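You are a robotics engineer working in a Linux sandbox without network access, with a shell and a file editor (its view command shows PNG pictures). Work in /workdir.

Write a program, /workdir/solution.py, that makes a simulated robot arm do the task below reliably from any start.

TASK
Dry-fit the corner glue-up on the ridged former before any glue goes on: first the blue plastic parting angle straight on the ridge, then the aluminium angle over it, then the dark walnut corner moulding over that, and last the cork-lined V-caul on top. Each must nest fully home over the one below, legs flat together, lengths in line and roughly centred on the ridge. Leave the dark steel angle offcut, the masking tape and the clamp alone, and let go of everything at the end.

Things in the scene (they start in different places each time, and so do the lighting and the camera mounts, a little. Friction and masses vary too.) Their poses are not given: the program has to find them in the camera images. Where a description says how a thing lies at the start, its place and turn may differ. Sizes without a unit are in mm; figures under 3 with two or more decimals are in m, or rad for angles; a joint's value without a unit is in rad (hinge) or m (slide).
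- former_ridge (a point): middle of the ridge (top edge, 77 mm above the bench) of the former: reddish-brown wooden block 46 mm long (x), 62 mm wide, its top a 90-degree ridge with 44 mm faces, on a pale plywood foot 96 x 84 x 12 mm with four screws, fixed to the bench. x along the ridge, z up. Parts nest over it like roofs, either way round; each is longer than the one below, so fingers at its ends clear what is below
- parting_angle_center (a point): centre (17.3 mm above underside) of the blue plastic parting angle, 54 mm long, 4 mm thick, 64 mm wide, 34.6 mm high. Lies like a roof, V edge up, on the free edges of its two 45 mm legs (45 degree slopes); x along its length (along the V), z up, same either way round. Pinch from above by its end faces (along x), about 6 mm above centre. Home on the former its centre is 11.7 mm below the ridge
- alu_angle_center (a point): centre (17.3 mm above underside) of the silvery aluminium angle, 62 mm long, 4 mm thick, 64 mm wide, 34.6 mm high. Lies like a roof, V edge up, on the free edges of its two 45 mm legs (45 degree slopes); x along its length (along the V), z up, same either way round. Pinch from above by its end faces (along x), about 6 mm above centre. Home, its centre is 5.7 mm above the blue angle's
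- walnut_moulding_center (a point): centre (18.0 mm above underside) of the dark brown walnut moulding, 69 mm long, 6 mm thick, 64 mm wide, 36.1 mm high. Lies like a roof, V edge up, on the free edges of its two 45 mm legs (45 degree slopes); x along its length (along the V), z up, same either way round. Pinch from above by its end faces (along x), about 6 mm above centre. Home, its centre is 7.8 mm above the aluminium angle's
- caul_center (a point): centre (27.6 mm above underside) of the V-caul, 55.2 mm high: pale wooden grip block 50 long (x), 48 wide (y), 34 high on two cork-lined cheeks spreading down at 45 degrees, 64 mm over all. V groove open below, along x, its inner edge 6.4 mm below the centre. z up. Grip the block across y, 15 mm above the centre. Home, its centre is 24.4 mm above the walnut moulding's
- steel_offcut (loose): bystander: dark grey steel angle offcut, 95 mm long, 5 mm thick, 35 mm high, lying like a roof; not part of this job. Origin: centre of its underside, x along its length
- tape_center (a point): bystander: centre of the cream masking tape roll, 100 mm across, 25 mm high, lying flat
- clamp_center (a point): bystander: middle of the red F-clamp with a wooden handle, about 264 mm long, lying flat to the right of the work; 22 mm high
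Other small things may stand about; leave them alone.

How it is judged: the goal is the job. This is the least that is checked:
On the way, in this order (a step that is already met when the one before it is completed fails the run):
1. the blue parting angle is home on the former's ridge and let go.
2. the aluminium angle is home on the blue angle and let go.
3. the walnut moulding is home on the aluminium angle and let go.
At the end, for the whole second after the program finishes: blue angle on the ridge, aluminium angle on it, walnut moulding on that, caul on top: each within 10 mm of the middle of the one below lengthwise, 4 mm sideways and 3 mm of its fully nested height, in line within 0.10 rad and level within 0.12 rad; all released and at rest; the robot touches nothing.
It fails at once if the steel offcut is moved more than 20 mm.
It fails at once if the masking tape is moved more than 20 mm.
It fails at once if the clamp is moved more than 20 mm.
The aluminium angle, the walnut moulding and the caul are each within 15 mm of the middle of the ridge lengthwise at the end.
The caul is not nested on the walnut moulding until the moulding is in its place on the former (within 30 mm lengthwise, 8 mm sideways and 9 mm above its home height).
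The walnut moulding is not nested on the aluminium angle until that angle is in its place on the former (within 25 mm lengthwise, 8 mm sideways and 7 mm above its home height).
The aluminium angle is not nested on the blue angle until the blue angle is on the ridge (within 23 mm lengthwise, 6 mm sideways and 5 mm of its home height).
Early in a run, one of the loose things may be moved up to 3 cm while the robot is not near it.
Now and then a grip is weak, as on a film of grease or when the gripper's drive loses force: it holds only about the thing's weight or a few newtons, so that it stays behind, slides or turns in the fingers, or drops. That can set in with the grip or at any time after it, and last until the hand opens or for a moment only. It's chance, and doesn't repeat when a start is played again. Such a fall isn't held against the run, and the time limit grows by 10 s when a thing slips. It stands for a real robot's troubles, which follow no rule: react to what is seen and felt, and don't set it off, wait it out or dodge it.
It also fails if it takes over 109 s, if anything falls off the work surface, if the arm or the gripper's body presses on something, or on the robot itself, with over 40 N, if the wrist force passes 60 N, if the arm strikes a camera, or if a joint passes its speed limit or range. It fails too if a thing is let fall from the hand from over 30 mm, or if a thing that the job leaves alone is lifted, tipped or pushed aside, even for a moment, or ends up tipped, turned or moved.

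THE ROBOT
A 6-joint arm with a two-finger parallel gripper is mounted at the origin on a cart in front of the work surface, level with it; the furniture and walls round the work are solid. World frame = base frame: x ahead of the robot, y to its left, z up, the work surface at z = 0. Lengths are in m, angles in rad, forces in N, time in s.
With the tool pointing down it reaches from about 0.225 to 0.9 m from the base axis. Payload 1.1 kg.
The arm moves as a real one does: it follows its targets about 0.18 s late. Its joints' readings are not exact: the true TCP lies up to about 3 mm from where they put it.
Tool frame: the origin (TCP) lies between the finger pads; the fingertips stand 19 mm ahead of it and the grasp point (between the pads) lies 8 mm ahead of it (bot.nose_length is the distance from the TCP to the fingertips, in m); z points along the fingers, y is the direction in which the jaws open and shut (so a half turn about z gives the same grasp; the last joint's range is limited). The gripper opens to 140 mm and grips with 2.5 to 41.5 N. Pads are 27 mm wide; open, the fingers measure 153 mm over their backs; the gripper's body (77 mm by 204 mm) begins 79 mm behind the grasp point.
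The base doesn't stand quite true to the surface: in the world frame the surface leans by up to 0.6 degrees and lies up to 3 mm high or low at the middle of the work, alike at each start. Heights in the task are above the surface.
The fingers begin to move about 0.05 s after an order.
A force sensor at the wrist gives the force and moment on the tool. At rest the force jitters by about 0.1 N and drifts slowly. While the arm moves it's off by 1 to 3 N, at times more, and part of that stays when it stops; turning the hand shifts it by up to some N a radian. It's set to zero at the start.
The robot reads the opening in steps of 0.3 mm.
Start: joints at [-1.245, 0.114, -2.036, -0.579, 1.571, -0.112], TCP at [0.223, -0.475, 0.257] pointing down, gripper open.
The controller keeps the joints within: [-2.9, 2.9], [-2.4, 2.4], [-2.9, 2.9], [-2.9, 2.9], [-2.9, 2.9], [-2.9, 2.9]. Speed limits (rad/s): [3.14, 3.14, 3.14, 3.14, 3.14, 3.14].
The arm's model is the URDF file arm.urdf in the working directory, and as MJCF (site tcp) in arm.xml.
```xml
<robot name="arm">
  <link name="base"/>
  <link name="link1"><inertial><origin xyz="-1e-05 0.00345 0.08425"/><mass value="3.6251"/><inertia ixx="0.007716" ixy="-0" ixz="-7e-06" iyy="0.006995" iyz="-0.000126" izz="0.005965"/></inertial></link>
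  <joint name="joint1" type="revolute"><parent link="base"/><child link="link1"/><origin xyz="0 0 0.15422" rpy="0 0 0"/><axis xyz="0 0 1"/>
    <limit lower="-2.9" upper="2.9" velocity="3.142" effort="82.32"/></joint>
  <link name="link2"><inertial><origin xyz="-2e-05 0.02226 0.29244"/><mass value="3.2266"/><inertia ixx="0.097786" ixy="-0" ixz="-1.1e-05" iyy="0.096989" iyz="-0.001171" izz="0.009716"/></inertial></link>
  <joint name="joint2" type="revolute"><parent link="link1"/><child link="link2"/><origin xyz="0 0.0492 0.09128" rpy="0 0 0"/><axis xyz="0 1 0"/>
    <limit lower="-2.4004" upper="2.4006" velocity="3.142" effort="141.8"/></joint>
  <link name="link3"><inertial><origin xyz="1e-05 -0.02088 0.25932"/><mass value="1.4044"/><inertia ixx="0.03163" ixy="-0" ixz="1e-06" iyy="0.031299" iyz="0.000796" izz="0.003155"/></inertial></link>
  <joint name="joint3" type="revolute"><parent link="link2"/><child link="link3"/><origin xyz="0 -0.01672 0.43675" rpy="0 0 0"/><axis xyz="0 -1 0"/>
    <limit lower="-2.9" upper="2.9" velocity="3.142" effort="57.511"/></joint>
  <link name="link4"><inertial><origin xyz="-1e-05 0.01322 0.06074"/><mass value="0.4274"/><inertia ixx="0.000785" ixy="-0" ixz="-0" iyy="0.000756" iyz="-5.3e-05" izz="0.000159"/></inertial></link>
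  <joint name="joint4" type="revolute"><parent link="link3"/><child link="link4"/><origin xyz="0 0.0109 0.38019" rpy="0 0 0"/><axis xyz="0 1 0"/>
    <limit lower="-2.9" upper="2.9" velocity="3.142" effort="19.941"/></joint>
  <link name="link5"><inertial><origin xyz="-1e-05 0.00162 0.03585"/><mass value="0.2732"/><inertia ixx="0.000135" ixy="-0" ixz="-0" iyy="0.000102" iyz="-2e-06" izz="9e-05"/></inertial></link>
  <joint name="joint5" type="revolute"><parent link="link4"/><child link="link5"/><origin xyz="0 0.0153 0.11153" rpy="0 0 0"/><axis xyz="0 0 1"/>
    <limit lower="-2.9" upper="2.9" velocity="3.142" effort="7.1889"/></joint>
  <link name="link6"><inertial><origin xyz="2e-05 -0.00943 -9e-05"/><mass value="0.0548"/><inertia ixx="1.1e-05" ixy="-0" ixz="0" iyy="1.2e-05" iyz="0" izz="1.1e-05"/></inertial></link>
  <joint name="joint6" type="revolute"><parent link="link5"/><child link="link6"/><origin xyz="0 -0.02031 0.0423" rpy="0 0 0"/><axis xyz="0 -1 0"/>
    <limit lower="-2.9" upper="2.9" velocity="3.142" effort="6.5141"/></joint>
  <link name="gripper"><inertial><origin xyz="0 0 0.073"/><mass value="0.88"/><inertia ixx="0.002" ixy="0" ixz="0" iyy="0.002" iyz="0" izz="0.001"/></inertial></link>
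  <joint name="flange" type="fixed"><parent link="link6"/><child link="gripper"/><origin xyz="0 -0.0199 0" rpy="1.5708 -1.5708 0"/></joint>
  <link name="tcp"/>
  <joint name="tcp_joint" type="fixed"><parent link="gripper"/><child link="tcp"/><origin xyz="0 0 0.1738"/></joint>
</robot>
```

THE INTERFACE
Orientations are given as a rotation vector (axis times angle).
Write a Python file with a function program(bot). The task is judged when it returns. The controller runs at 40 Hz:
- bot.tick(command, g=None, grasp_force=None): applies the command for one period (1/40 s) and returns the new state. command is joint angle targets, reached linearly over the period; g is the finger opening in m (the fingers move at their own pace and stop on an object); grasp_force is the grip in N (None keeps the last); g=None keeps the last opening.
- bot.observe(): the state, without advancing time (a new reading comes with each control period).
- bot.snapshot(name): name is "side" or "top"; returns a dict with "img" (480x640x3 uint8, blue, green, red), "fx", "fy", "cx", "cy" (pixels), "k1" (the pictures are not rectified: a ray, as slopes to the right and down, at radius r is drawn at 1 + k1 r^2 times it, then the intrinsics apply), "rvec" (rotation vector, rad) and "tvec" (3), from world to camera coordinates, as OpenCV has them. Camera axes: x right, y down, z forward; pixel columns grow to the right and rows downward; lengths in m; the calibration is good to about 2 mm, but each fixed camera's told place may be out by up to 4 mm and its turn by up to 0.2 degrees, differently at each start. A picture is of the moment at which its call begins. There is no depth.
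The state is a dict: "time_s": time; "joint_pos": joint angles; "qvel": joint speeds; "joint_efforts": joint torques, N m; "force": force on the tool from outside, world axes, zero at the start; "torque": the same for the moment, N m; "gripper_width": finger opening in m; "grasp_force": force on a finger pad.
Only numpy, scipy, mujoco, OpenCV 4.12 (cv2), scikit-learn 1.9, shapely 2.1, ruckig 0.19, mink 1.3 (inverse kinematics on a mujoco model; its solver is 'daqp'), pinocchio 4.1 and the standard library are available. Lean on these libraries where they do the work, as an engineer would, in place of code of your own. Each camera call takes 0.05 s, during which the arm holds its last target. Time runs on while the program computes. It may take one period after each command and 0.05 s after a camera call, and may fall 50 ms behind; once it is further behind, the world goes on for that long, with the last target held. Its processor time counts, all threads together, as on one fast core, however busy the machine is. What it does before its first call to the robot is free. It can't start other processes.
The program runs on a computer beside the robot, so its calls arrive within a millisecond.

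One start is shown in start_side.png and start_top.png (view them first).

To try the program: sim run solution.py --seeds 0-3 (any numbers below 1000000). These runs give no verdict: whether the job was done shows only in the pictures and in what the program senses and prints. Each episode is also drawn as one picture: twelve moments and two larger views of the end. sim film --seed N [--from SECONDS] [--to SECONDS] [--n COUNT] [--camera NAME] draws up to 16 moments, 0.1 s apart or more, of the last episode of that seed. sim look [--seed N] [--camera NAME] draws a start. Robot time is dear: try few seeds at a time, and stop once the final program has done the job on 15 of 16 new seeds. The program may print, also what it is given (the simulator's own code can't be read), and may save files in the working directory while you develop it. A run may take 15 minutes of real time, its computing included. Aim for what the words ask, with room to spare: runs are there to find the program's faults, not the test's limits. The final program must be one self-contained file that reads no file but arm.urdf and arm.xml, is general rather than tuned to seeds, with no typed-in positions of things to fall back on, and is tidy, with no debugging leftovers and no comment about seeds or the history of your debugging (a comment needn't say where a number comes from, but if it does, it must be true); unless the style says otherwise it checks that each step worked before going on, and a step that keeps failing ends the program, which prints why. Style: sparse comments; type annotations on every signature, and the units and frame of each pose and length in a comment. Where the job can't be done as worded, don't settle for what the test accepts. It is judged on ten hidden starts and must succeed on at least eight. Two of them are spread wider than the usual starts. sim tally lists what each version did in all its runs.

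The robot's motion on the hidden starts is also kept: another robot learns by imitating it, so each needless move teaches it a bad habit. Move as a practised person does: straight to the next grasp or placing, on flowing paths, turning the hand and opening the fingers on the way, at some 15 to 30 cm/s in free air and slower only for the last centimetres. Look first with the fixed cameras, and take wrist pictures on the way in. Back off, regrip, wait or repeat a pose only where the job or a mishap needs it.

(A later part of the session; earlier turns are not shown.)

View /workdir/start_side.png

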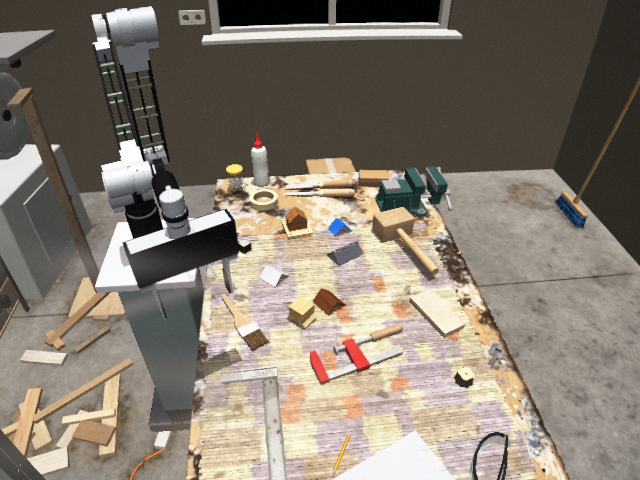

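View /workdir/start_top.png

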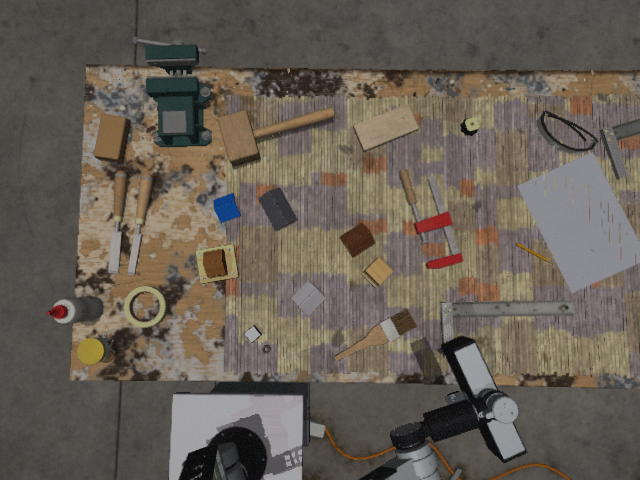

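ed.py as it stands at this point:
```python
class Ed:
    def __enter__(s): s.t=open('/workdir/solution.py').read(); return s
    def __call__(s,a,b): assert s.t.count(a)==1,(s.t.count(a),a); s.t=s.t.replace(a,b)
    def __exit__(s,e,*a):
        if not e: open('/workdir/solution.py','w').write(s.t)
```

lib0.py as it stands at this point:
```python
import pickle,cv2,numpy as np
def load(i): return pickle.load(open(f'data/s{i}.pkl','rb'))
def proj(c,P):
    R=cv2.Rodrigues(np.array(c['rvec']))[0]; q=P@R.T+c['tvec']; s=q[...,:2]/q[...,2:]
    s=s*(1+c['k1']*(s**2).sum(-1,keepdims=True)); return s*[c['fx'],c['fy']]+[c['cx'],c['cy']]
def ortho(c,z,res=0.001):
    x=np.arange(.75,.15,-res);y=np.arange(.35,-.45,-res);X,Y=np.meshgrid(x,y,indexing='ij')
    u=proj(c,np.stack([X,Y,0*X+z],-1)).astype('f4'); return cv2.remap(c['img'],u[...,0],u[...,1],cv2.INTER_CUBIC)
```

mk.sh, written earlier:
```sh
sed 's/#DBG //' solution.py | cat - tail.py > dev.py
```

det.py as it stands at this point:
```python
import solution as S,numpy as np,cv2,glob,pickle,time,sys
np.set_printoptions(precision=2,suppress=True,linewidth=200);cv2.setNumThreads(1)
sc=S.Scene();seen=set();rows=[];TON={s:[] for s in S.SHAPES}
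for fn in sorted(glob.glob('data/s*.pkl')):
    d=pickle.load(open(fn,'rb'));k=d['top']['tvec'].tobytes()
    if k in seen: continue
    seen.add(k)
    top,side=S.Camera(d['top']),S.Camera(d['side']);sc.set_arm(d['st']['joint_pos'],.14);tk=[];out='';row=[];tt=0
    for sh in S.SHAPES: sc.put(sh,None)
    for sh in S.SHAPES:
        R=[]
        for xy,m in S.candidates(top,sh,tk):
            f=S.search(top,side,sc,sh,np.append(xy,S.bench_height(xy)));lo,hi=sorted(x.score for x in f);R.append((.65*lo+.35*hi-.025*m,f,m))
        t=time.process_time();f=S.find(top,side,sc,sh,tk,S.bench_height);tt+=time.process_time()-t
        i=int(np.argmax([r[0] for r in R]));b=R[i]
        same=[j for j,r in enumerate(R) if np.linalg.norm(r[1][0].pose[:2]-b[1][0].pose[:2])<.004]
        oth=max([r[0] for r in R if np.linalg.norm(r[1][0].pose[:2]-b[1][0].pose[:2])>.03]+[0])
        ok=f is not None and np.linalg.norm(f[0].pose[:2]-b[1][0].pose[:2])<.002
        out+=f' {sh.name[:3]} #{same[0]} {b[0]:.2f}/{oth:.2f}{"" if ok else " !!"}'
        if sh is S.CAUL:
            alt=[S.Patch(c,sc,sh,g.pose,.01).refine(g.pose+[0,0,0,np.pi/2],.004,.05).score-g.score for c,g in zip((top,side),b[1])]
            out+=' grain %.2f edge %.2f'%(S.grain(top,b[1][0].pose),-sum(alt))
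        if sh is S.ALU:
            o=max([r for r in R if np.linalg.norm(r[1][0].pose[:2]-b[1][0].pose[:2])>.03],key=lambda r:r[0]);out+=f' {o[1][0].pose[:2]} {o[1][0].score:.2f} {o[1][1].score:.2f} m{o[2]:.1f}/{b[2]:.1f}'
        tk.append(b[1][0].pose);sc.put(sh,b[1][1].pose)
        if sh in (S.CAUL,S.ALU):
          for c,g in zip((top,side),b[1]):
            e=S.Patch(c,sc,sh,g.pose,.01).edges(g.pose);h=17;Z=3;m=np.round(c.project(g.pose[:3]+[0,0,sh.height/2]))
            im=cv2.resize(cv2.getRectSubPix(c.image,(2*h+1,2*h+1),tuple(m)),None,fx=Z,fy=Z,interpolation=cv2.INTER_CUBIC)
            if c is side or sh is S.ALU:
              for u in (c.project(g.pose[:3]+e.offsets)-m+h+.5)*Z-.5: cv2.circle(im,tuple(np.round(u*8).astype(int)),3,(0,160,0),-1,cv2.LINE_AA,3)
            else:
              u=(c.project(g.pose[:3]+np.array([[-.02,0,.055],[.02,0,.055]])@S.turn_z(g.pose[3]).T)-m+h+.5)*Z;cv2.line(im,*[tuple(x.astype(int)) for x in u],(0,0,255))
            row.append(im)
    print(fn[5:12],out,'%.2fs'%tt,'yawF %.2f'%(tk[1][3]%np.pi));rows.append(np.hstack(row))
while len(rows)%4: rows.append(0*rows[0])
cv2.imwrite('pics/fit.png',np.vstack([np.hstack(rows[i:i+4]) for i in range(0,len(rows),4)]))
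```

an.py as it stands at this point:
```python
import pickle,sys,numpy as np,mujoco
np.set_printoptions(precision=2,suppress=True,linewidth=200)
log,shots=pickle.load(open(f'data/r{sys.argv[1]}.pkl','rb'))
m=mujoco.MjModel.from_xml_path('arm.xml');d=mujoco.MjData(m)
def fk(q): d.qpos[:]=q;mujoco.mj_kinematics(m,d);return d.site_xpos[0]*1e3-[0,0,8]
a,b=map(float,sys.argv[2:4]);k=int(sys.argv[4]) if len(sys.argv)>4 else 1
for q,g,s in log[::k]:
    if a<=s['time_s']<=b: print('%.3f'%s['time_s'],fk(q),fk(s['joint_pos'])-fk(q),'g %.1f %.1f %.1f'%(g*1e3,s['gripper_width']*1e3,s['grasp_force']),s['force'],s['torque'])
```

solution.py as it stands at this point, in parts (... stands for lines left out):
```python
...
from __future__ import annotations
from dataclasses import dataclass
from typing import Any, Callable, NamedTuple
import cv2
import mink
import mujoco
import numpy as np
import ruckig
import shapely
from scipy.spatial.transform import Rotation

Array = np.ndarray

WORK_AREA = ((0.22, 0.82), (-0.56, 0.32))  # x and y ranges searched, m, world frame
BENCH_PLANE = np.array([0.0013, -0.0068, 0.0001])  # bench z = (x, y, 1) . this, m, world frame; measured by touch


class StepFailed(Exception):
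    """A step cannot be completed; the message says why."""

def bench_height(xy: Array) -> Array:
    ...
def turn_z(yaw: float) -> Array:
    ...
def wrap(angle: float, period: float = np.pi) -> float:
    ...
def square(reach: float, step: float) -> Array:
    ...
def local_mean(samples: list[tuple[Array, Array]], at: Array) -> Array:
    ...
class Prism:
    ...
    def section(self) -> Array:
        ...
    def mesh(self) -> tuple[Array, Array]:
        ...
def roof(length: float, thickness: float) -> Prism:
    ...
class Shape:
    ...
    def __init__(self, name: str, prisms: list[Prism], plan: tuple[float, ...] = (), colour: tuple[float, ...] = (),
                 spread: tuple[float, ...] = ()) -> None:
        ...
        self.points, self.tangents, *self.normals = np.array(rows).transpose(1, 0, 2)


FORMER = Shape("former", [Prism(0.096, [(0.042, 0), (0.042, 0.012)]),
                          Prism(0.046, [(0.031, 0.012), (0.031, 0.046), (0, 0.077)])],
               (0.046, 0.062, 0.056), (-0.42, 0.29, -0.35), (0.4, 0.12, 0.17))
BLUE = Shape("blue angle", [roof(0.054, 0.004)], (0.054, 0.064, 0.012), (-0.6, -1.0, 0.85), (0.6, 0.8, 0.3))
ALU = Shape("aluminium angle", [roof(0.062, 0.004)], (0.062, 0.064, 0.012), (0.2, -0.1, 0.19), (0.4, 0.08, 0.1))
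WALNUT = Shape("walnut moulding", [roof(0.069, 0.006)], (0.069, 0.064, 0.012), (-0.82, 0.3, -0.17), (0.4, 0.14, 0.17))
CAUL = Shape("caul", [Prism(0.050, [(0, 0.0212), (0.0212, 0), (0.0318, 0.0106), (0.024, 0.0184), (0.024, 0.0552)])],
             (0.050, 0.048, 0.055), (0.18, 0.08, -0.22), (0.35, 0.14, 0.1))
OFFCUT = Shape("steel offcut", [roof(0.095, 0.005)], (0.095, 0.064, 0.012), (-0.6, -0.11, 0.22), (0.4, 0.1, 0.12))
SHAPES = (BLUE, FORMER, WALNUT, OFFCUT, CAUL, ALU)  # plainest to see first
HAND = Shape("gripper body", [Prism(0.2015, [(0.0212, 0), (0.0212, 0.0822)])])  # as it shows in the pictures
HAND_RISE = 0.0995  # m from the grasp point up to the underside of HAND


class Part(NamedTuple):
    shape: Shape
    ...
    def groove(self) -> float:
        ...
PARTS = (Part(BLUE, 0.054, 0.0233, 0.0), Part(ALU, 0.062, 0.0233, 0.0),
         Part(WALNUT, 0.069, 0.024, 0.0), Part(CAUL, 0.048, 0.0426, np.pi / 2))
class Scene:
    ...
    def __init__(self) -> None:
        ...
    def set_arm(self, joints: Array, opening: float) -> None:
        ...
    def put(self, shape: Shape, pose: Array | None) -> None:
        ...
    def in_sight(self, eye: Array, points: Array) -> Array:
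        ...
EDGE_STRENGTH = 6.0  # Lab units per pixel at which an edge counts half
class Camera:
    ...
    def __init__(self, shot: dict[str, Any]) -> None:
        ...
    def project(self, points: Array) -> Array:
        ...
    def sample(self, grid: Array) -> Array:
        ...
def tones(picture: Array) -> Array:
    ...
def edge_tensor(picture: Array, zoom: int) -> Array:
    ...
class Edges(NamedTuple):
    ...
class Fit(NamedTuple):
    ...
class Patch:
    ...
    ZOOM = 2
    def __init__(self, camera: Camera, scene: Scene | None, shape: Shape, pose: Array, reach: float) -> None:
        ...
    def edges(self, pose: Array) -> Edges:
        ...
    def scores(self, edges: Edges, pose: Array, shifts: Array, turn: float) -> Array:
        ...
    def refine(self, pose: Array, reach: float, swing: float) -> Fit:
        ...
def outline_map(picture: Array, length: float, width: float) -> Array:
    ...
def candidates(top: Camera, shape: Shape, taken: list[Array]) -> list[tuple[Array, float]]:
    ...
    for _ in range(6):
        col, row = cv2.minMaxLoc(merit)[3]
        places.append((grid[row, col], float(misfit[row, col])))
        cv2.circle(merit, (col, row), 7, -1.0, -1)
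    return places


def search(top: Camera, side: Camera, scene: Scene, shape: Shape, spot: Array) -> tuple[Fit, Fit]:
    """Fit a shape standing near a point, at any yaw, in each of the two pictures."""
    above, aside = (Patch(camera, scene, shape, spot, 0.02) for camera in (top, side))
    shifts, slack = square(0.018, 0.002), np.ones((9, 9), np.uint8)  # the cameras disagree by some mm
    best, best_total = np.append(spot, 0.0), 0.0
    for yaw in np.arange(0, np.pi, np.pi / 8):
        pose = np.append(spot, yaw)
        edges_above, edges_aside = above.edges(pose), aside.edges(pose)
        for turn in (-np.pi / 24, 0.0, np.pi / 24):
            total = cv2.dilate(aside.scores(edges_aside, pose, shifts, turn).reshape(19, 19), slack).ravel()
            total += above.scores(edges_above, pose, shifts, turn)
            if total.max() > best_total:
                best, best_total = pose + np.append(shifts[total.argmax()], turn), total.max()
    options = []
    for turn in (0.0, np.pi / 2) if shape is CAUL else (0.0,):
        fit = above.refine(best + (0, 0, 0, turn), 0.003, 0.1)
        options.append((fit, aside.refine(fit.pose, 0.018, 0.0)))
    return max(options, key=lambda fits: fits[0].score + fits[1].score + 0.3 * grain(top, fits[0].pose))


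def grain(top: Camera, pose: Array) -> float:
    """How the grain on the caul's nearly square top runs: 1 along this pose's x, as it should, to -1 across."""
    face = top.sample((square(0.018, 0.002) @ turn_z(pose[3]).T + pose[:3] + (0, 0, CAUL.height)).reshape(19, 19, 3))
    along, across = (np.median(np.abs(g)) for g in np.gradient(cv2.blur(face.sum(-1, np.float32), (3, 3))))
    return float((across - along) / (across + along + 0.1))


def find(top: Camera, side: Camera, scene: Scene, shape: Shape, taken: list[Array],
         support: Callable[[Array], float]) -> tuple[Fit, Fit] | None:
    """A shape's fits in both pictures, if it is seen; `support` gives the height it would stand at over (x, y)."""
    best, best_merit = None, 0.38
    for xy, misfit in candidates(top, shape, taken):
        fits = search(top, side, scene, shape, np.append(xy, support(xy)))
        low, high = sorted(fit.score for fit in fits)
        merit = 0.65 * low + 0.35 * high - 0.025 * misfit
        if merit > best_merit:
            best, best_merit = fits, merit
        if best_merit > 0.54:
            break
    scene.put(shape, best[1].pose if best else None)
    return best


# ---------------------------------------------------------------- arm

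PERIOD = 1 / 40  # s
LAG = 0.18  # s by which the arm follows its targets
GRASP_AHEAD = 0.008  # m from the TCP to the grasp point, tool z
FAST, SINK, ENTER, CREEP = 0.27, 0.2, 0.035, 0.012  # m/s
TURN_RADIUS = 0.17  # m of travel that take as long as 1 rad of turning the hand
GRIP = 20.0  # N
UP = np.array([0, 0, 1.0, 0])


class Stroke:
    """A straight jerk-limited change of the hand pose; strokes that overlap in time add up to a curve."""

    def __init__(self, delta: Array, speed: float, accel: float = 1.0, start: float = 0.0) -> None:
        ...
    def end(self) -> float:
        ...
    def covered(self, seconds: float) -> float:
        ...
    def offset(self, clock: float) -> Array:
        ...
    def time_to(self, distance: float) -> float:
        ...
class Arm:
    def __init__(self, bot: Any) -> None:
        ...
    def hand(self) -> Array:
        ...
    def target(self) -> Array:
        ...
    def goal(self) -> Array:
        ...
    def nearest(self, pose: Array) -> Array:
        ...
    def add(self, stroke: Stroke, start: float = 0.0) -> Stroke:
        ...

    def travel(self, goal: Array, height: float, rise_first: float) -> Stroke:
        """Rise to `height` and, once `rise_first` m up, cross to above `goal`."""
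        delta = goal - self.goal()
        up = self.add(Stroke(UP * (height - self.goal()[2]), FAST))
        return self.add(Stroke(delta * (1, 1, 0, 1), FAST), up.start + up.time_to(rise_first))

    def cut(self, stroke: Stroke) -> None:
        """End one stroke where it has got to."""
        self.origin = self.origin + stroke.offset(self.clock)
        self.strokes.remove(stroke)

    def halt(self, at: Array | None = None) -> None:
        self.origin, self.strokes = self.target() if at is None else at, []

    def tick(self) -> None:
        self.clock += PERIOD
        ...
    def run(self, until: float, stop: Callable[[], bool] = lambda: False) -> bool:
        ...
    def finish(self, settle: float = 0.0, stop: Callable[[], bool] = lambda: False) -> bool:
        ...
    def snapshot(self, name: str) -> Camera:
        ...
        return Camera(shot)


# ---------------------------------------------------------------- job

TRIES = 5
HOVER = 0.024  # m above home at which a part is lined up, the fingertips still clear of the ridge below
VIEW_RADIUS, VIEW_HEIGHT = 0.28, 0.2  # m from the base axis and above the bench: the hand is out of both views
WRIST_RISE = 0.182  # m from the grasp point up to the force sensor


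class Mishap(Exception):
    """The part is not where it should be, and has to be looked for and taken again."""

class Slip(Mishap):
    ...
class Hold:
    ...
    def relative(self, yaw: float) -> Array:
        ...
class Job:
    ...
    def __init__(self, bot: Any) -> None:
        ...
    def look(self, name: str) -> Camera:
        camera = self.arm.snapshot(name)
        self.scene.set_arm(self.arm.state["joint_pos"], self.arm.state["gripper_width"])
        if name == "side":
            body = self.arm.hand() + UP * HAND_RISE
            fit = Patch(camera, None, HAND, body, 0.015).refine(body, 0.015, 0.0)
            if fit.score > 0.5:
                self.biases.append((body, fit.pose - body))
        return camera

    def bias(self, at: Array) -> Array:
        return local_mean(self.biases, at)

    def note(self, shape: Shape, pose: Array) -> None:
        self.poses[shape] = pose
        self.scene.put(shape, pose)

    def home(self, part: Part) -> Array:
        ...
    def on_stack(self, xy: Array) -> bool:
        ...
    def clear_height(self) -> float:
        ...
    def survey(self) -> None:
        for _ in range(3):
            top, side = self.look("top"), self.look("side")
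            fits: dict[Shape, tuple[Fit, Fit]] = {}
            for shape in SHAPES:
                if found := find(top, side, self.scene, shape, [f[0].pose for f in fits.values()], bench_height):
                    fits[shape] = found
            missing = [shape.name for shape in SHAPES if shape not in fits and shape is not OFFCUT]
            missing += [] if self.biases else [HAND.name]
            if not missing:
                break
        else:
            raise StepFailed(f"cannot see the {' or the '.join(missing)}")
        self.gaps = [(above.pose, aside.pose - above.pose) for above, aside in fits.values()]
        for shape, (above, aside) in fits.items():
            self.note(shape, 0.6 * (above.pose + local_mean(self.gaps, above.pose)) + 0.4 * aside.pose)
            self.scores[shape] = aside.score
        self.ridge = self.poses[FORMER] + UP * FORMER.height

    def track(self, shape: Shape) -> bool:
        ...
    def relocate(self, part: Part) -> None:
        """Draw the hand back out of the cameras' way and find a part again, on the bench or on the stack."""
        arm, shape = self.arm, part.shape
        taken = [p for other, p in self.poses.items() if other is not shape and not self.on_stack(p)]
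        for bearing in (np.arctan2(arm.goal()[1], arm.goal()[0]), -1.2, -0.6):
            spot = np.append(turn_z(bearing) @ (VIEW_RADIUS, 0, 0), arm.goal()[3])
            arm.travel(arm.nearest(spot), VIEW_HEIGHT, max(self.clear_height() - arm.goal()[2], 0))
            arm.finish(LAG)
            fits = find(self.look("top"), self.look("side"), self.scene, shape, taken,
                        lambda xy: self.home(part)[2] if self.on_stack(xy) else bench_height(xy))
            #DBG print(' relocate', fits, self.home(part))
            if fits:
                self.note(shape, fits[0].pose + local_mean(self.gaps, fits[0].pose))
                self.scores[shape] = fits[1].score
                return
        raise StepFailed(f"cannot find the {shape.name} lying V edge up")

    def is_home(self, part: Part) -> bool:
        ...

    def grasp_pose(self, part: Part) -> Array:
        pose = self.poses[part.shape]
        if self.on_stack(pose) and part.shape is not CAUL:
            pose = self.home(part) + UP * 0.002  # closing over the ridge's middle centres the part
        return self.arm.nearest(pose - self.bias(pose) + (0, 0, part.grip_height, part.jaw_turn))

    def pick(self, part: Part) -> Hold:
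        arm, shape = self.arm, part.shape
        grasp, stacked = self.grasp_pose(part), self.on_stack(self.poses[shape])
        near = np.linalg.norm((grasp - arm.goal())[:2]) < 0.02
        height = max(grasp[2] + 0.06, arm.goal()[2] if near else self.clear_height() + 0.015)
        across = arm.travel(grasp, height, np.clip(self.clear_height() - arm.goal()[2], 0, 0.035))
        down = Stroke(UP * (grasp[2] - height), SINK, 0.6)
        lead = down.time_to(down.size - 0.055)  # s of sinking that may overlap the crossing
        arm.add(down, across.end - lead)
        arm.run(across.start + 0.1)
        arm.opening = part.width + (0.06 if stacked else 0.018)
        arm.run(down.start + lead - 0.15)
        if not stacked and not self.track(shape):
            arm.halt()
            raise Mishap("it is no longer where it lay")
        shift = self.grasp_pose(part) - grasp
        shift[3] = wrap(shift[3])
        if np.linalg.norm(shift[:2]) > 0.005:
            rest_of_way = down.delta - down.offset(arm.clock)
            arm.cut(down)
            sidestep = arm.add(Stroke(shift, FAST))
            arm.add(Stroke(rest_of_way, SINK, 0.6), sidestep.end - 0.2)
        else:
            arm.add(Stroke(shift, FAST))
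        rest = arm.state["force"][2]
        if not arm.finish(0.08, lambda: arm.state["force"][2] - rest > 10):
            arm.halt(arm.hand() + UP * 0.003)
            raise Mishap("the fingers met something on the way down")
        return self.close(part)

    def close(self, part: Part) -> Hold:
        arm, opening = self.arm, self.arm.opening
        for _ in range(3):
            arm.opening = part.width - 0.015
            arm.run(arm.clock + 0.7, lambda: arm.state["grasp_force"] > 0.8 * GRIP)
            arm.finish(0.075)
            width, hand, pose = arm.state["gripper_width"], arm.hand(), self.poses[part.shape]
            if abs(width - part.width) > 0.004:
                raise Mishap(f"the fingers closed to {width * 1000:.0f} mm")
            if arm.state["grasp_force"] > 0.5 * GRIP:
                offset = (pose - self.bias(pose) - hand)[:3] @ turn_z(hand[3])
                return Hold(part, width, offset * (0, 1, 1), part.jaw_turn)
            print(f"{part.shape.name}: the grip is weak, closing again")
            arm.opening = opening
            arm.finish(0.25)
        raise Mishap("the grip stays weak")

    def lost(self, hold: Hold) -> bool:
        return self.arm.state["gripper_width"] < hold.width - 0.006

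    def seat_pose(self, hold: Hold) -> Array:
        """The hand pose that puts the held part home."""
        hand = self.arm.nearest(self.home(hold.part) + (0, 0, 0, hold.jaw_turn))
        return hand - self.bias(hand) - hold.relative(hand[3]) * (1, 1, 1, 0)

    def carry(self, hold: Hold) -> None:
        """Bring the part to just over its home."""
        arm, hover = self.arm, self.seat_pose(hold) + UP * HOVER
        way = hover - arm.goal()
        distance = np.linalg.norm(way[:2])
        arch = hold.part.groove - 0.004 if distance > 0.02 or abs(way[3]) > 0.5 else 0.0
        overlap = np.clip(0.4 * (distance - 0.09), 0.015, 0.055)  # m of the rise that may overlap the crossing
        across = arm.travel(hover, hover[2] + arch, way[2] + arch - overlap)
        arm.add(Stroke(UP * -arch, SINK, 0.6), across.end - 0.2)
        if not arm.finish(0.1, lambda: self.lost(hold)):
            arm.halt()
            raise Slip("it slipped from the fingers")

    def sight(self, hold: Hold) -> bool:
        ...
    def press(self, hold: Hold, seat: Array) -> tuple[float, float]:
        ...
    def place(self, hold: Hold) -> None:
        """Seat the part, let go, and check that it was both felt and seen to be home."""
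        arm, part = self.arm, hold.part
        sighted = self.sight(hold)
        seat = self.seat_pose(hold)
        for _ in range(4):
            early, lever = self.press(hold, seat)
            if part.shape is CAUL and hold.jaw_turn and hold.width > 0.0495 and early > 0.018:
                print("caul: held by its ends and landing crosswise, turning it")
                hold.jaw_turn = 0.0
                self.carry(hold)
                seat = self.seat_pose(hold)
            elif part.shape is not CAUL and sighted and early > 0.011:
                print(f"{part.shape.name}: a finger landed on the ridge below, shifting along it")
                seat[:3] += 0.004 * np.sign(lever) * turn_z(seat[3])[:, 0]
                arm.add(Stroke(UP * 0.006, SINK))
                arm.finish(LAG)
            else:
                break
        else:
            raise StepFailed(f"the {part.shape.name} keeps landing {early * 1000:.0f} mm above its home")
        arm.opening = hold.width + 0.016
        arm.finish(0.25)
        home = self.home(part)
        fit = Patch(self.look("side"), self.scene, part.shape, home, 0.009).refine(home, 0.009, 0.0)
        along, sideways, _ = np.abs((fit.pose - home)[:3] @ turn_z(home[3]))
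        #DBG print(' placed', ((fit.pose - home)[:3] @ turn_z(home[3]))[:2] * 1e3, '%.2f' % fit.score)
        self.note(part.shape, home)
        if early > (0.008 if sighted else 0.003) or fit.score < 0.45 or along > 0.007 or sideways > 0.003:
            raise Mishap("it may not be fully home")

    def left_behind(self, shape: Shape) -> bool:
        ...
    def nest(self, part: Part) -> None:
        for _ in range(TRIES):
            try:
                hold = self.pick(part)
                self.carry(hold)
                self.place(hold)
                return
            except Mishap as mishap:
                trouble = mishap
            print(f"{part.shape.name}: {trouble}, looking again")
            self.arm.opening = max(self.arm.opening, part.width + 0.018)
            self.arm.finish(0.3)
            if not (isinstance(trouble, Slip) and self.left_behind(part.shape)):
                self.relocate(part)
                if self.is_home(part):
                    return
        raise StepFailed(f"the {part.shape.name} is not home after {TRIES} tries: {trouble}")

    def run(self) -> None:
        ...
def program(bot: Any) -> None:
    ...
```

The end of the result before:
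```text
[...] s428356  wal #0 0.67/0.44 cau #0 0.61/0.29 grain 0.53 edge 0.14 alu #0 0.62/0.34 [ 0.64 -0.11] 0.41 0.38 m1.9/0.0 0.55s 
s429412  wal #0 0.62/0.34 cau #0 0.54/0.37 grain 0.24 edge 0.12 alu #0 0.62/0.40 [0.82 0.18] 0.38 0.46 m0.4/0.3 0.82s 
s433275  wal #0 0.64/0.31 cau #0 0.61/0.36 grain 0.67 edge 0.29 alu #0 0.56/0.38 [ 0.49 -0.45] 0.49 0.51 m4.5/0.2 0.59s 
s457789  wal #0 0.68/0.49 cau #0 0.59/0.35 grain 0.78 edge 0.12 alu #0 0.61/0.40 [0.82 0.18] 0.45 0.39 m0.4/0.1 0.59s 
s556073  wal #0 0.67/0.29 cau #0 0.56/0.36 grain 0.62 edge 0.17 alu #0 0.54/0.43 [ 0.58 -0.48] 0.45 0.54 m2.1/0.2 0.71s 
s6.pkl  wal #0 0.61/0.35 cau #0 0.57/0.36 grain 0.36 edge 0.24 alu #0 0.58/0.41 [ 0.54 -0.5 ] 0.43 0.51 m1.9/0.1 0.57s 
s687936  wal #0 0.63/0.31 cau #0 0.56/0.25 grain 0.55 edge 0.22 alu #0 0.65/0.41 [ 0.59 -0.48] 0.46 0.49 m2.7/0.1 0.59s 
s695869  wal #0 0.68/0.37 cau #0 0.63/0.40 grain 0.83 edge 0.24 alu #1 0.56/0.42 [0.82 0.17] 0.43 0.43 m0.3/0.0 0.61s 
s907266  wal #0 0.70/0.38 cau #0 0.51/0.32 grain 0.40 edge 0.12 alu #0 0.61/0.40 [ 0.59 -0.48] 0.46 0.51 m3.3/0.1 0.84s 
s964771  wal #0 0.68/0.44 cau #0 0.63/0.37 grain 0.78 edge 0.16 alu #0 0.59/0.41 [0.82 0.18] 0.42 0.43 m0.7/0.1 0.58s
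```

```bash
cd /workdir; python - <<'E'
from ed import Ed
with Ed() as rep:
    rep('((0.22, 0.82), (-0.56, 0.32))','((0.23, 0.79), (-0.53, 0.28))')
    rep('(0.2, -0.1, 0.19), (0.4, 0.08, 0.1)','(0.2, -0.1, 0.19), (0.4, 0.06, 0.075)')
    rep('(BLUE, FORMER, WALNUT, OFFCUT, CAUL, ALU)','(BLUE, FORMER, OFFCUT, WALNUT, ALU, CAUL)')
    a=rep.t.index('    options = []');b=rep.t.index('def grain(')
    rep.t=rep.t[:a]+'''
    def settle(start: Array) -> tuple[Fit, Fit]:
        fit = above.refine(start, 0.003, 0.1)
        return fit, aside.refine(fit.pose, 0.018, 0.0)

    if shape is not CAUL:
        return settle(best)
    return max(settle(best), settle(best + (0, 0, 0, np.pi / 2)),
               key=lambda fits: fits[0].score + fits[1].score + 0.3 * grain(top, fits[0].pose))


'''+rep.t[b:]
    rep('''    def cut(self, stroke: Stroke) -> None:
        """End one stroke where it has got to."""
        self.origin = self.origin + stroke.offset(self.clock)
        self.strokes.remove(stroke)
''','''    def cut(self, stroke: Stroke) -> Array:
        """End one stroke where it has got to; returns what was left of it."""
        if stroke in self.strokes:
            self.origin = self.origin + stroke.offset(self.clock)
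            self.strokes.remove(stroke)
        return stroke.delta - stroke.offset(self.clock)
''')
    rep('''            rest_of_way = down.delta - down.offset(arm.clock)
            arm.cut(down)
            sidestep = arm.add(Stroke(shift, FAST))
            arm.add(Stroke(rest_of_way, SINK, 0.6), sidestep.end - 0.2)
''','''            sidestep = arm.add(Stroke(shift, FAST))
            arm.add(Stroke(arm.cut(down), SINK, 0.6), sidestep.end - 0.3)
''')
    rep('''    def pick(self, part: Part) -> Hold:
''','''    def reach(self, part: Part) -> None:
        """Bring the open fingers round a part, checking on the way in where it lies."""
''')
    a=rep.t.index('        return self.close(part)');b=rep.t.index('    def lost(')
    rep.t=rep.t[:a]+'''
    def close(self, part: Part) -> Hold:
        arm = self.arm
        arm.opening = part.width - 0.015
        arm.run(arm.clock + 0.7, lambda: arm.state["gripper_width"] < part.width + 0.002)
        arm.finish(0.1)
        width, hand, pose = arm.state["gripper_width"], arm.hand(), self.poses[part.shape]
        if abs(width - part.width) > 0.004:
            raise Mishap(f"the fingers closed to {width * 1000:.0f} mm")
        offset = (pose - self.bias(pose) - hand)[:3] @ turn_z(hand[3])
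        return Hold(part, width, offset * (0, 1, 1), part.jaw_turn)

'''+rep.t[b:]
    rep('''    def carry(self, hold: Hold) -> None:
        """Bring the part to just over its home."""
        arm, hover = self.arm, self.seat_pose(hold) + UP * HOVER
        way = hover - arm.goal()
''','''    def carry(self, hold: Hold) -> bool:
        """Bring the part to just over its home; False if the grip felt weak at lift-off and it was put back."""
        arm, start, hover = self.arm, self.arm.goal(), self.seat_pose(hold) + UP * HOVER
        way = hover - start
''')
    rep('''        if not arm.finish(0.1, lambda: self.lost(hold)):
            arm.halt()
            raise Slip("it slipped from the fingers")
''','''        if not arm.run(arm.clock + 0.3, lambda: arm.state["grasp_force"] < WEAK_GRIP):
            arm.halt()
            arm.add(Stroke(start - arm.goal(), SINK))
            arm.finish(LAG)
            return False
        if not arm.finish(0.1, lambda: self.lost(hold)):
            arm.halt()
            raise Slip("it slipped from the fingers")
        return True

    def fetch(self, part: Part) -> Hold:
        self.reach(part)
        opening = self.arm.opening
        for _ in range(TRIES):
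            hold = self.close(part)
            if self.carry(hold):
                return hold
            print(f"{part.shape.name}: the grip is weak, gripping again")
            self.arm.opening = opening
            self.arm.finish(0.25)
        raise Mishap("the grip stays weak")
''')
    rep('''                hold = self.pick(part)
                self.carry(hold)
                self.place(hold)
''','''                self.place(self.fetch(part))
''')
    rep('GRIP = 20.0  # N','GRIP, WEAK_GRIP = 20.0, 3.0  # N on a pad: as ordered, and too little to carry with')
E
OMP_NUM_THREADS=1 OPENBLAS_NUM_THREADS=1 python det.py > det.txt; grep -c '!!' det.txt; python - <<'E'
import re,numpy as np
t=open('/workdir/det.txt').read()
for n in('blu','for','ste','wal','alu','cau'):
    v=np.array(re.findall(n+r' #(\d) (\S+)/(\S+)',t),float);print(n,'rank',v[:,0].max(),'min true',v[:,1].min(),'max other',v[:,2].max(),'min gap',np.sort(v[:,1]-v[:,2])[:3].round(2))
E
cat > inj2.py <<'E'

# finger-on-ridge for blue; weak lift for alu; regrasp from the stack for walnut; caul axis misjudged
_sight=Job.sight;_once=set()
def _s(j,h):
    r=_sight(j,h)
    if h.part.shape is BLUE and 'b' not in _once: _once.add('b');h.offset[0]+=SIGN*0.0062
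    if h.part.shape is WALNUT and 'w' not in _once: _once.add('w');h.offset[1]+=SIGN*0.006
    return r
Job.sight=_s
_ih=Job.is_home
def _i(j,p):
    r=_ih(j,p);print(' is_home',r,((j.poses[p.shape]-j.ridge)[:3]@turn_z(j.ridge[3]))[:2]*1e3)
    if p.shape is WALNUT and 'h' not in _once: _once.add('h');return False
    return r
Job.is_home=_i
_pl=Job.place
def _p(j,h):
    _pl(j,h)
    if h.part.shape is WALNUT and 'h' not in _once: raise Mishap('forced')
Job.place=_p
_g=grain
def grain(t,p): return -3*_g(t,p)
_tick=_Spy.tick
def _t2(s,q,g=None,f=None):
    st=s.b.observe()
    if not hasattr(s,'n'): s.n=0;s.k=0
    on=abs(st['gripper_width']-.062)<.002 and st['grasp_force']>1
    s.n=s.n+1 if on else 0
    if s.n==9 and s.k==0: s.k=1
    if s.k==1:
        f=2.5
        if g>.07: s.k=2
    return _tick(s,q,g,f)
_Spy.tick=_t2
E
sh mk.sh; (cat dev.py; echo SIGN=1; cat inj2.py) > devi.py; sim run devi.py --seeds 20 | cut -c1-170;  (cat dev.py; echo SIGN=-1; cat inj2.py) > devi.py; sim run devi.py --seeds 24 | cut -c1-170
```

```text
1
blu rank 0.0 min true 0.7 max other 0.4 min gap [0.36 0.37 0.39]
for rank 0.0 min true 0.57 max other 0.37 min gap [0.29 0.3  0.31]
ste rank 0.0 min true 0.54 max other 0.46 min gap [0.14 0.15 0.15]
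wal rank 3.0 min true 0.51 max other 0.49 min gap [0.16 0.16 0.19]
alu rank 1.0 min true 0.51 max other 0.46 min gap [0.12 0.13 0.14]
cau rank 0.0 min true 0.42 max other 0.39 min gap [0.13 0.14 0.21]
seed 20: ran (39.88 s, 0.81 s of it while the program computed)
  peaks (forces smoothed over 0.04 s; joint_speed as a share of its limit): {'wrist_N': 20.17, 'joint_speed': 0.52}
  printed:
     track [ 0.   0.7  0.  20. ] 0.84/0.84 [ 507.96 -410.72]
     held [1.8 1.2] 0.82 chi 0.8 off [-0.09  1.57  0.7 ] w 53.7 grip 20 bias [ 1.2  -8.09]
     touch 10.9 lever 74 [ 0.17 -4.22  5.15] 6.7583
     placed [ 3.6  -0.23] 0.84
    blue angle: it may not be fully home, looking again
     relocate (Fit(pose=array([0.46, 0.03, 0.05, 1.57]), score=0.8157129883766174), Fit(pose=array([0.46, 0.03, 0.05, 1.57]), score=0.8459227681159973)) [0.46 0.02 0.05 1
     is_home True [ 5.07 -0.12]
     track [-19.   -9.2   0.   -7. ] 0.71/0.72 [ 547.5  -285.71]
    aluminium angle: the grip is weak, gripping again
     held [ 0.3 -2.3] 0.59 chi 0.6 off [ 0.2   0.34 -1.29] w 61.8 grip 20 bias [ 1.1  -8.48]
     touch -1.2 lever 8 [-10.62   0.76  20.24] 16.8083
     placed [-4.    0.53] 0.70
     track [  0.1  -0.2   0.  -34. ] 0.75/0.74 [ 563.57 -141.45]
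     held [2.7 0.2] 0.61 chi 1.6 off [0.   2.4  0.14] w 68.8 grip 20 bias [ 0.95 -8.69]
     touch 4.8 lever 22 [5.05 0.1  5.86] 22.3583
     placed [-4.51 -0.77] 0.66
    walnut moulding: forced, looking again
     relocate (Fit(pose=array([0.46, 0.03, 0.06, 1.58]), score=0.6372379660606384), Fit(pose=array([0.46, 0.03, 0.06, 1.58]), score=0.6875970959663391)) [0.46 0.03 0.06 1
     is_home True [-0.2   0.08]
     held [1.4 0.2] 0.65 chi 0.4 off [-0.01  1.24  0.13] w 68.8 grip 20 bias [ 0.89 -8.83]
     touch 0.1 lever 6 [-9.1   0.32 19.24] 28.7083
     placed [-5.   -0.26] 0.65
     track [ -1.   -0.3   0.  -97. ] 0.49/0.52 [ 464.49 -209.77]
     held [ 0.  -1.8] 0.56 chi 0.2 off [-0.03  0.55 -0.76] w 51.8 grip 19 bias [ 0.94 -8.92]
     touch 19.0 lever 16 [-4.26  0.18 14.88] 34.5583
    caul: held by its ends and landing crosswise, turning it
     touch 1.6 lever 14 [-3.24 -0.33 10.96] 37.4833
     placed [ 2.3  -0.42] 0.65
    All four parts are home.
    tag 1509936793
seed 20 drawn, picture: /workdir/pics/film_68_20.png
1 run
seed 24: ran (40.08 s, 1.02 s of it while the program computed)
  peaks (forces smoothed over 0.04 s; joint_speed as a share of its limit): {'wrist_N': 20.43, 'joint_speed': 0.51}
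  printed:
     track [-0.3 -1.   0.  -7. ] 0.83/0.84 [464.67  38.76]
     held [ 1.2 -1. ] 0.67 chi 0.5 off [ 0.11  1.16 -0.5 ] w 53.7 grip 20 bias [ -2.35 -13.24]
     touch 12.6 lever -41 [-0.84  3.66  4.07] 6.975
    blue angle: a finger landed on the ridge below, shifting along it
     touch 4.4 lever -5 [-4.41 -0.55  8.32] 8.125
     placed [-0.   0.2] 0.81
     track [0.4 0.5 0.  7. ] 0.74/0.68 [ 539.48 -159.11]
    aluminium angle: the grip is weak, gripping again
     held [ 5.3 -0.2] 0.56 chi 6.2 off [0.1  4.7  0.16] w 61.8 grip 20 bias [ -2.99 -12.66]
     touch 0.9 lever -5 [-4.98 -0.01 11.48] 14.9
     placed [ 0.71 -0.49] 0.67
     track [1.2 1.  0.  0. ] 0.69/0.72 [ 581.57 -397.17]
     held [-0.3 -2.3] 0.58 chi 0.5 off [ 0.19 -0.03 -1.3 ] w 68.8 grip 20 bias [ -3.02 -12.65]
     touch 4.2 lever 6 [-12.46  -0.38  19.12] 22.075
     placed [-6.52  0.97] 0.60
    walnut moulding: forced, looking again
     relocate (Fit(pose=array([0.6 , 0.05, 0.06, 1.56]), score=0.6017668843269348), Fit(pose=array([0.6 , 0.03, 0.06, 1.56]), score=0.7094858884811401)) [0.6  0.03 0.06 1
     is_home True [0.6  0.62]
     held [ 0.5 -0.2] 0.57 chi 0.1 off [ 0.02  0.46 -0.09] w 68.8 grip 20 bias [ -3.13 -12.73]
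     touch 0.1 lever -8 [-8.69 -0.58 11.54] 29.525
     placed [-6.94  2.06] 0.58
     track [-0.7  0.8  0.  13. ] 0.55/0.54 [ 697.13 -117.24]
     held [1.2 7.7] 0.51 chi 4.7 off [-0.28 -2.24  3.36] w 50.4 grip 20 bias [ -3.14 -12.74]
     touch 23.2 lever 26 [-4.16  1.04 12.02] 35.0
    caul: held by its ends and landing crosswise, turning it
     touch 4.5 lever 23 [-7.28  0.23 12.43] 37.675
     placed [-2.21  0.66] 0.56
    All four parts are home.
    tag 3915970887
seed 24 drawn, picture: /workdir/pics/film_69_24.png
1 run
```

```bash
cd /workdir; grep -e '!!' -e 'wal #[234]' det.txt; python - <<'E'
from ed import Ed
with Ed() as rep:
    rep('sighted and early > 0.011','sighted and early > SEAT_PLAY')
    rep('and early > 0.018','and early > 0.014')
    rep('''        along, sideways, _ = np.abs((fit.pose - home)[:3] @ turn_z(home[3]))
''','''        sideways = abs((fit.pose - home)[:3] @ turn_z(home[3])[:, 1])
''')
    rep('(0.008 if sighted else 0.003) or fit.score < 0.45 or along > 0.007 or','(SEAT_PLAY if sighted else 0.003) or fit.score < 0.45 or')
    rep('''VIEW_RADIUS, VIEW''','''SEAT_PLAY = 0.008  # m above home that a part sitting a little askew in the fingers may land; let go, it settles
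VIEW_RADIUS, VIEW''')
    rep('''            fit = Patch(camera, None, HAND, body, 0.015).refine(body, 0.015, 0.0)
''','''            guess, reach = (body + self.bias(body), 0.009) if self.biases else (body, 0.021)
            fit = Patch(camera, None, HAND, guess, reach).refine(guess, reach, 0.0)
''')
    rep('shape, spot, 0.02) for','shape, spot, 0.03) for')
    rep('np.ones((9, 9), np.uint8)','np.ones((13, 13), np.uint8)')
    rep('aside.refine(fit.pose, 0.018, 0.0)','aside.refine(fit.pose, 0.021, 0.0)')
    rep('''    if shape is not CAUL:
        return settle(best)
    return max(settle(best), settle(best + (0, 0, 0, np.pi / 2)),
               key=lambda fits: fits[0].score + fits[1].score + 0.3 * grain(top, fits[0].pose))
''','''    def merit(fits: tuple[Fit, Fit]) -> float:
        return fits[0].score + fits[1].score + (0.3 * grain(top, fits[0].pose) if shape is CAUL else 0.0)

    if shape not in (ALU, CAUL):
        return settle(best)
    return max(settle(best), settle(best + (0, 0, 0, np.pi / 2)), key=merit)  # these two look square from above
''')
E
OMP_NUM_THREADS=1 OPENBLAS_NUM_THREADS=1 python det.py > det.txt; grep -e '!!' -e 'wal #[234]' det.txt; python - <<'E'
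import re,numpy as np
t=open('/workdir/det.txt').read()
for n in('blu','for','ste','wal','alu','cau'):
    v=np.array(re.findall(n+r' #(\d) (\S+)/(\S+)',t),float);print(n,'rank',v[:,0].max(),'min true',v[:,1].min(),'max other',v[:,2].max(),'min gap',np.sort(v[:,1]-v[:,2])[:3].round(2))
import solution as S
from lib0 import *
d=load(3915970887);top,side=S.Camera(d['top']),S.Camera(d['side']);sc=S.Scene()
for xy,m in S.candidates(top,S.WALNUT,[]):
    f=S.search(top,side,sc,S.WALNUT,np.append(xy,S.bench_height(xy)));print(xy,m,f[0],f[1].score,(f[1].pose-f[0].pose)[:2])
E
```

```text
s143235  blu #0 0.75/0.32 for #0 0.60/0.22 ste #0 0.62/0.39 wal #0 0.64/0.28 !! alu #0 0.54/0.36 [ 0.58 -0.48] 0.46 0.49 m4.3/0.1 cau #0 0.44/0.30 grain 0.81 edge 0.02 0.97s yawF 1.32
s391597  blu #0 0.80/0.40 for #0 0.67/0.21 ste #0 0.69/0.34 wal #3 0.66/0.31 alu #0 0.63/0.35 [ 0.35 -0.53] 0.37 0.42 m1.4/0.1 cau #0 0.42/0.29 grain 0.42 edge -0.09 0.91s yawF 1.55
blu rank 0.0 min true 0.7 max other 0.4 min gap [0.36 0.37 0.39]
for rank 0.0 min true 0.57 max other 0.37 min gap [0.29 0.3  0.31]
ste rank 0.0 min true 0.54 max other 0.46 min gap [0.14 0.15 0.15]
wal rank 0.0 min true 0.51 max other 0.49 min gap [0.16 0.16 0.19]
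alu rank 1.0 min true 0.51 max other 0.46 min gap [0.12 0.13 0.14]
cau rank 0.0 min true 0.45 max other 0.39 min gap [0.16 0.21 0.21]
[0.608 0.061] 2.290893793106079 Fit(pose=array([6.041e-01, 6.590e-02, 4.756e-04, 3.700e-02]), score=0.5214405655860901) 0.5804603695869446 [ 0.0012 -0.0142]
[ 0.581 -0.383] 0.5790971517562866 Fit(pose=array([ 0.579    , -0.3802   ,  0.0034597,  2.2182948]), score=0.6547918915748596) 0.7228807806968689 [ 0.0026 -0.017 ]
[0.605 0.04 ] 3.0030388832092285 Fit(pose=array([0.6035   , 0.0594   , 0.0006145, 0.014    ]), score=0.469269722700119) 0.5866233706474304 [ 0.0015 -0.0085]
[0.587 0.058] 2.020979404449463 Fit(pose=array([6.048e-01, 6.620e-02, 4.687e-04, 7.000e-03]), score=0.524446964263916) 0.5880399346351624 [ 0.0003 -0.0152]
[ 0.731 -0.326] 4.090126037597656 Fit(pose=array([ 0.7262   , -0.3252   ,  0.0032671,  0.       ]), score=0.36230960488319397) 0.43372443318367004 [ 0.0028 -0.0162]
[ 0.338 -0.398] 3.063483715057373 Fit(pose=array([ 0.3228    , -0.409     ,  0.0032458 ,  0.49359878]), score=0.3587972819805145) 0.4177531599998474 [0.0108 0.0023]
```

```bash
cd /workdir; python - <<'E'
from ed import Ed
with Ed() as rep:
    rep('''def search(top: Camera, side: Camera, scene: Scene, shape: Shape, spot: Array) -> tuple[Fit, Fit]:
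    """Fit a shape standing near a point, at any yaw, in each of the two pictures."""
    above, aside = (Patch(camera, scene, shape, spot, 0.03) for camera in (top, side))
''','''class Views(NamedTuple):
    top: Camera
    side: Camera
    gap: Array  # rough guess at a pose in the side view less the same in the top view


def search(views: Views, scene: Scene, shape: Shape, spot: Array) -> tuple[Fit, Fit]:
    """Fit a shape standing near a point, at any yaw, in each of the two pictures."""
    top, side, gap = views
    above, aside = Patch(top, scene, shape, spot, 0.03), Patch(side, scene, shape, spot + gap[:3], 0.03)
''')
    rep('aside.edges(pose)','aside.edges(pose + gap)')
    rep('aside.scores(edges_aside, pose,','aside.scores(edges_aside, pose + gap,')
    rep('aside.refine(fit.pose, 0.021, 0.0)','aside.refine(fit.pose + gap, 0.018, 0.0)')
    rep('np.ones((13, 13), np.uint8)','np.ones((11, 11), np.uint8)')
    rep('def find(top: Camera, side: Camera, scene','def find(views: Views, scene')
    rep('in candidates(top, shape, taken)','in candidates(views.top, shape, taken)')
    rep('search(top, side, scene, shape, np','search(views, scene, shape, np')
    rep('''    def bias(self, at: Array) -> Array:
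        return local_mean(self.biases, at)
''','''    def look_both(self) -> Views:
        top, side = self.look("top"), self.look("side")
        if not self.biases:
            raise StepFailed(f"cannot see the {HAND.name}")
        return Views(top, side, self.bias(self.arm.hand()))

    def bias(self, at: Array) -> Array:
        return local_mean(self.biases, at)
''')
    rep('''            top, side = self.look("top"), self.look("side")
            fits:''','''            views = self.look_both()
            fits:''')
    rep('find(top, side, self.scene','find(views, self.scene')
    rep('''            missing += [] if self.biases else [HAND.name]\n''','')
    rep('find(self.look("top"), self.look("side"), self.scene','find(self.look_both(), self.scene')
s=open('det.py').read().replace('S.search(top,side,','S.search(V,').replace('S.find(top,side,','S.find(V,')
s=s.replace("    for sh in S.SHAPES: sc.put(sh,None)","""    class B:
        def observe(s): return d['st']
        def snapshot(s,n): return d[n]
    V=S.Job(B()).look_both();out+=str(V.gap[:2]*1e3)
    for sh in S.SHAPES: sc.put(sh,None)""").replace("'%.2fs'%tt","'rest',np.abs((b[1][1].pose-b[1][0].pose-V.gap)[:2]).max().round(4),'%.2fs'%tt")
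open('det.py','w').write(s)
E
OMP_NUM_THREADS=1 OPENBLAS_NUM_THREADS=1 python det.py > det.txt; wc -l det.txt; grep -e '!!' -e '#[2345]' det.txt; python - <<'E'
import re,numpy as np
t=open('/workdir/det.txt').read()
for n in('blu','for','ste','wal','alu','cau'):
    v=np.array(re.findall(n+r' #(\d) (\S+)/(\S+)',t),float);print(n,'rank',v[:,0].max(),'min true',v[:,1].min(),'max other',v[:,2].max(),'min gap',np.sort(v[:,1]-v[:,2])[:3].round(2))
print(np.sort(np.array(re.findall(r'rest (\S+)',t),float))[-5:],np.sort(np.array(re.findall(r'grain (\S+)',t),float))[:5])
E
sh mk.sh; sim run dev.py --seeds 30 | tee o.txt | cut -c1-150
cat > vel.py <<'E'
import pickle,sys,numpy as np,mujoco,cv2
log,shots=pickle.load(open(f'data/r{sys.argv[1]}.pkl','rb'))
m=mujoco.MjModel.from_xml_path('arm.xml');d=mujoco.MjData(m)
def fk(q): d.qpos[:]=q;mujoco.mj_kinematics(m,d);return d.site_xpos[0].copy()
t=np.array([s['time_s'] for _,_,s in log]);P=np.array([fk(s['joint_pos']) for _,_,s in log]);v=np.linalg.norm(np.diff(P,axis=0),axis=1)/np.diff(t)
w=np.array([s['gripper_width'] for _,_,s in log])
im=np.full((700,1700,3),255,'u1');X=t/t[-1]*1690
for y in(0,.1,.2,.3): cv2.line(im,(0,int(340-y*900)),(1700,int(340-y*900)),(200,200,200))
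for k in range(int(t[-1])): cv2.line(im,(int(k/t[-1]*1690),0),(int(k/t[-1]*1690),700),(235,235,235))
for x,y,c in((X[1:],340-v*900,(0,0,200)),(X,690-P[:,2]*1300,(200,0,0)),(X,690-w*1300,(0,150,0))): cv2.polylines(im,[np.int32(np.c_[x,y])],False,c,1,cv2.LINE_AA)
cv2.imwrite('pics/v.png',im)
E
python vel.py $(grep -o 'tag [0-9]*' o.txt | cut -c5-)
```

View /workdir/pics/v.png

```text
54 det.txt
blu rank 0.0 min true 0.7 max other 0.4 min gap [0.36 0.37 0.39]
for rank 0.0 min true 0.57 max other 0.37 min gap [0.29 0.3  0.31]
ste rank 0.0 min true 0.54 max other 0.46 min gap [0.14 0.15 0.15]
wal rank 0.0 min true 0.51 max other 0.49 min gap [0.16 0.16 0.19]
alu rank 1.0 min true 0.5 max other 0.47 min gap [0.12 0.13 0.13]
cau rank 0.0 min true 0.49 max other 0.39 min gap [0.21 0.21 0.22]
[0.0073 0.008  0.0082 0.0087 0.009 ] [0.24 0.36 0.38 0.38 0.39]
seed 30: ran (27.68 s, 0.56 s of it while the program computed)
  peaks (forces smoothed over 0.04 s; joint_speed as a share of its limit): {'wrist_N': 17.81, 'joint_speed': 0.5}
  printed:
     track [  0.   -0.2   0.  -20. ] 0.86/0.86 [ 642.02 -244.61]
     held [ 3.3 -1.5] 0.81 chi 2.9 off [ 0.23  2.97 -0.95] w 53.7 grip 20 bias [0.72 0.26]
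     touch -0.4 lever -3 [-3.87  1.94  9.09] 7.2583
     placed [-1.71 -0.07] 0.82
     track [0.3 0.  0.  7. ] 0.62/0.62 [579.83 -93.  ]
     held [-0.2 -0.7] 0.71 chi 0.1 off [ 0.06 -0.17 -0.41] w 61.8 grip 20 bias [ 1.04 -0.32]
     touch -0.2 lever -19 [-9.1   2.62 19.5 ] 12.7833
     placed [-3.01  0.02] 0.69
     track [ 0.  -0.7  0.   7. ] 0.61/0.68 [474.86  60.2 ]
     held [ 1.  -3.4] 0.62 chi 1.7 off [ 0.36  0.95 -2.03] w 68.8 grip 20 bias [ 1.21 -0.33]
     touch -3.6 lever -3 [0.1  0.37 2.89] 18.9083
     placed [-2.42 -1.53] 0.63
     track [-28.2   0.8   0.  -30. ] 0.63/0.58 [624.47  57.8 ]
     held [-1.7 -2. ] 0.68 chi 2.5 off [ 1.04  0.28 -1.12] w 49.1 grip 20 bias [ 1.34 -0.36]
     touch 4.2 lever -32 [ 3.98 -0.01  5.62] 25.2833
     placed [-1.06 -0.72] 0.70
    All four parts are home.
    tag 1546248398
seed 30 drawn, picture: /workdir/pics/film_70_30.png
1 run
```

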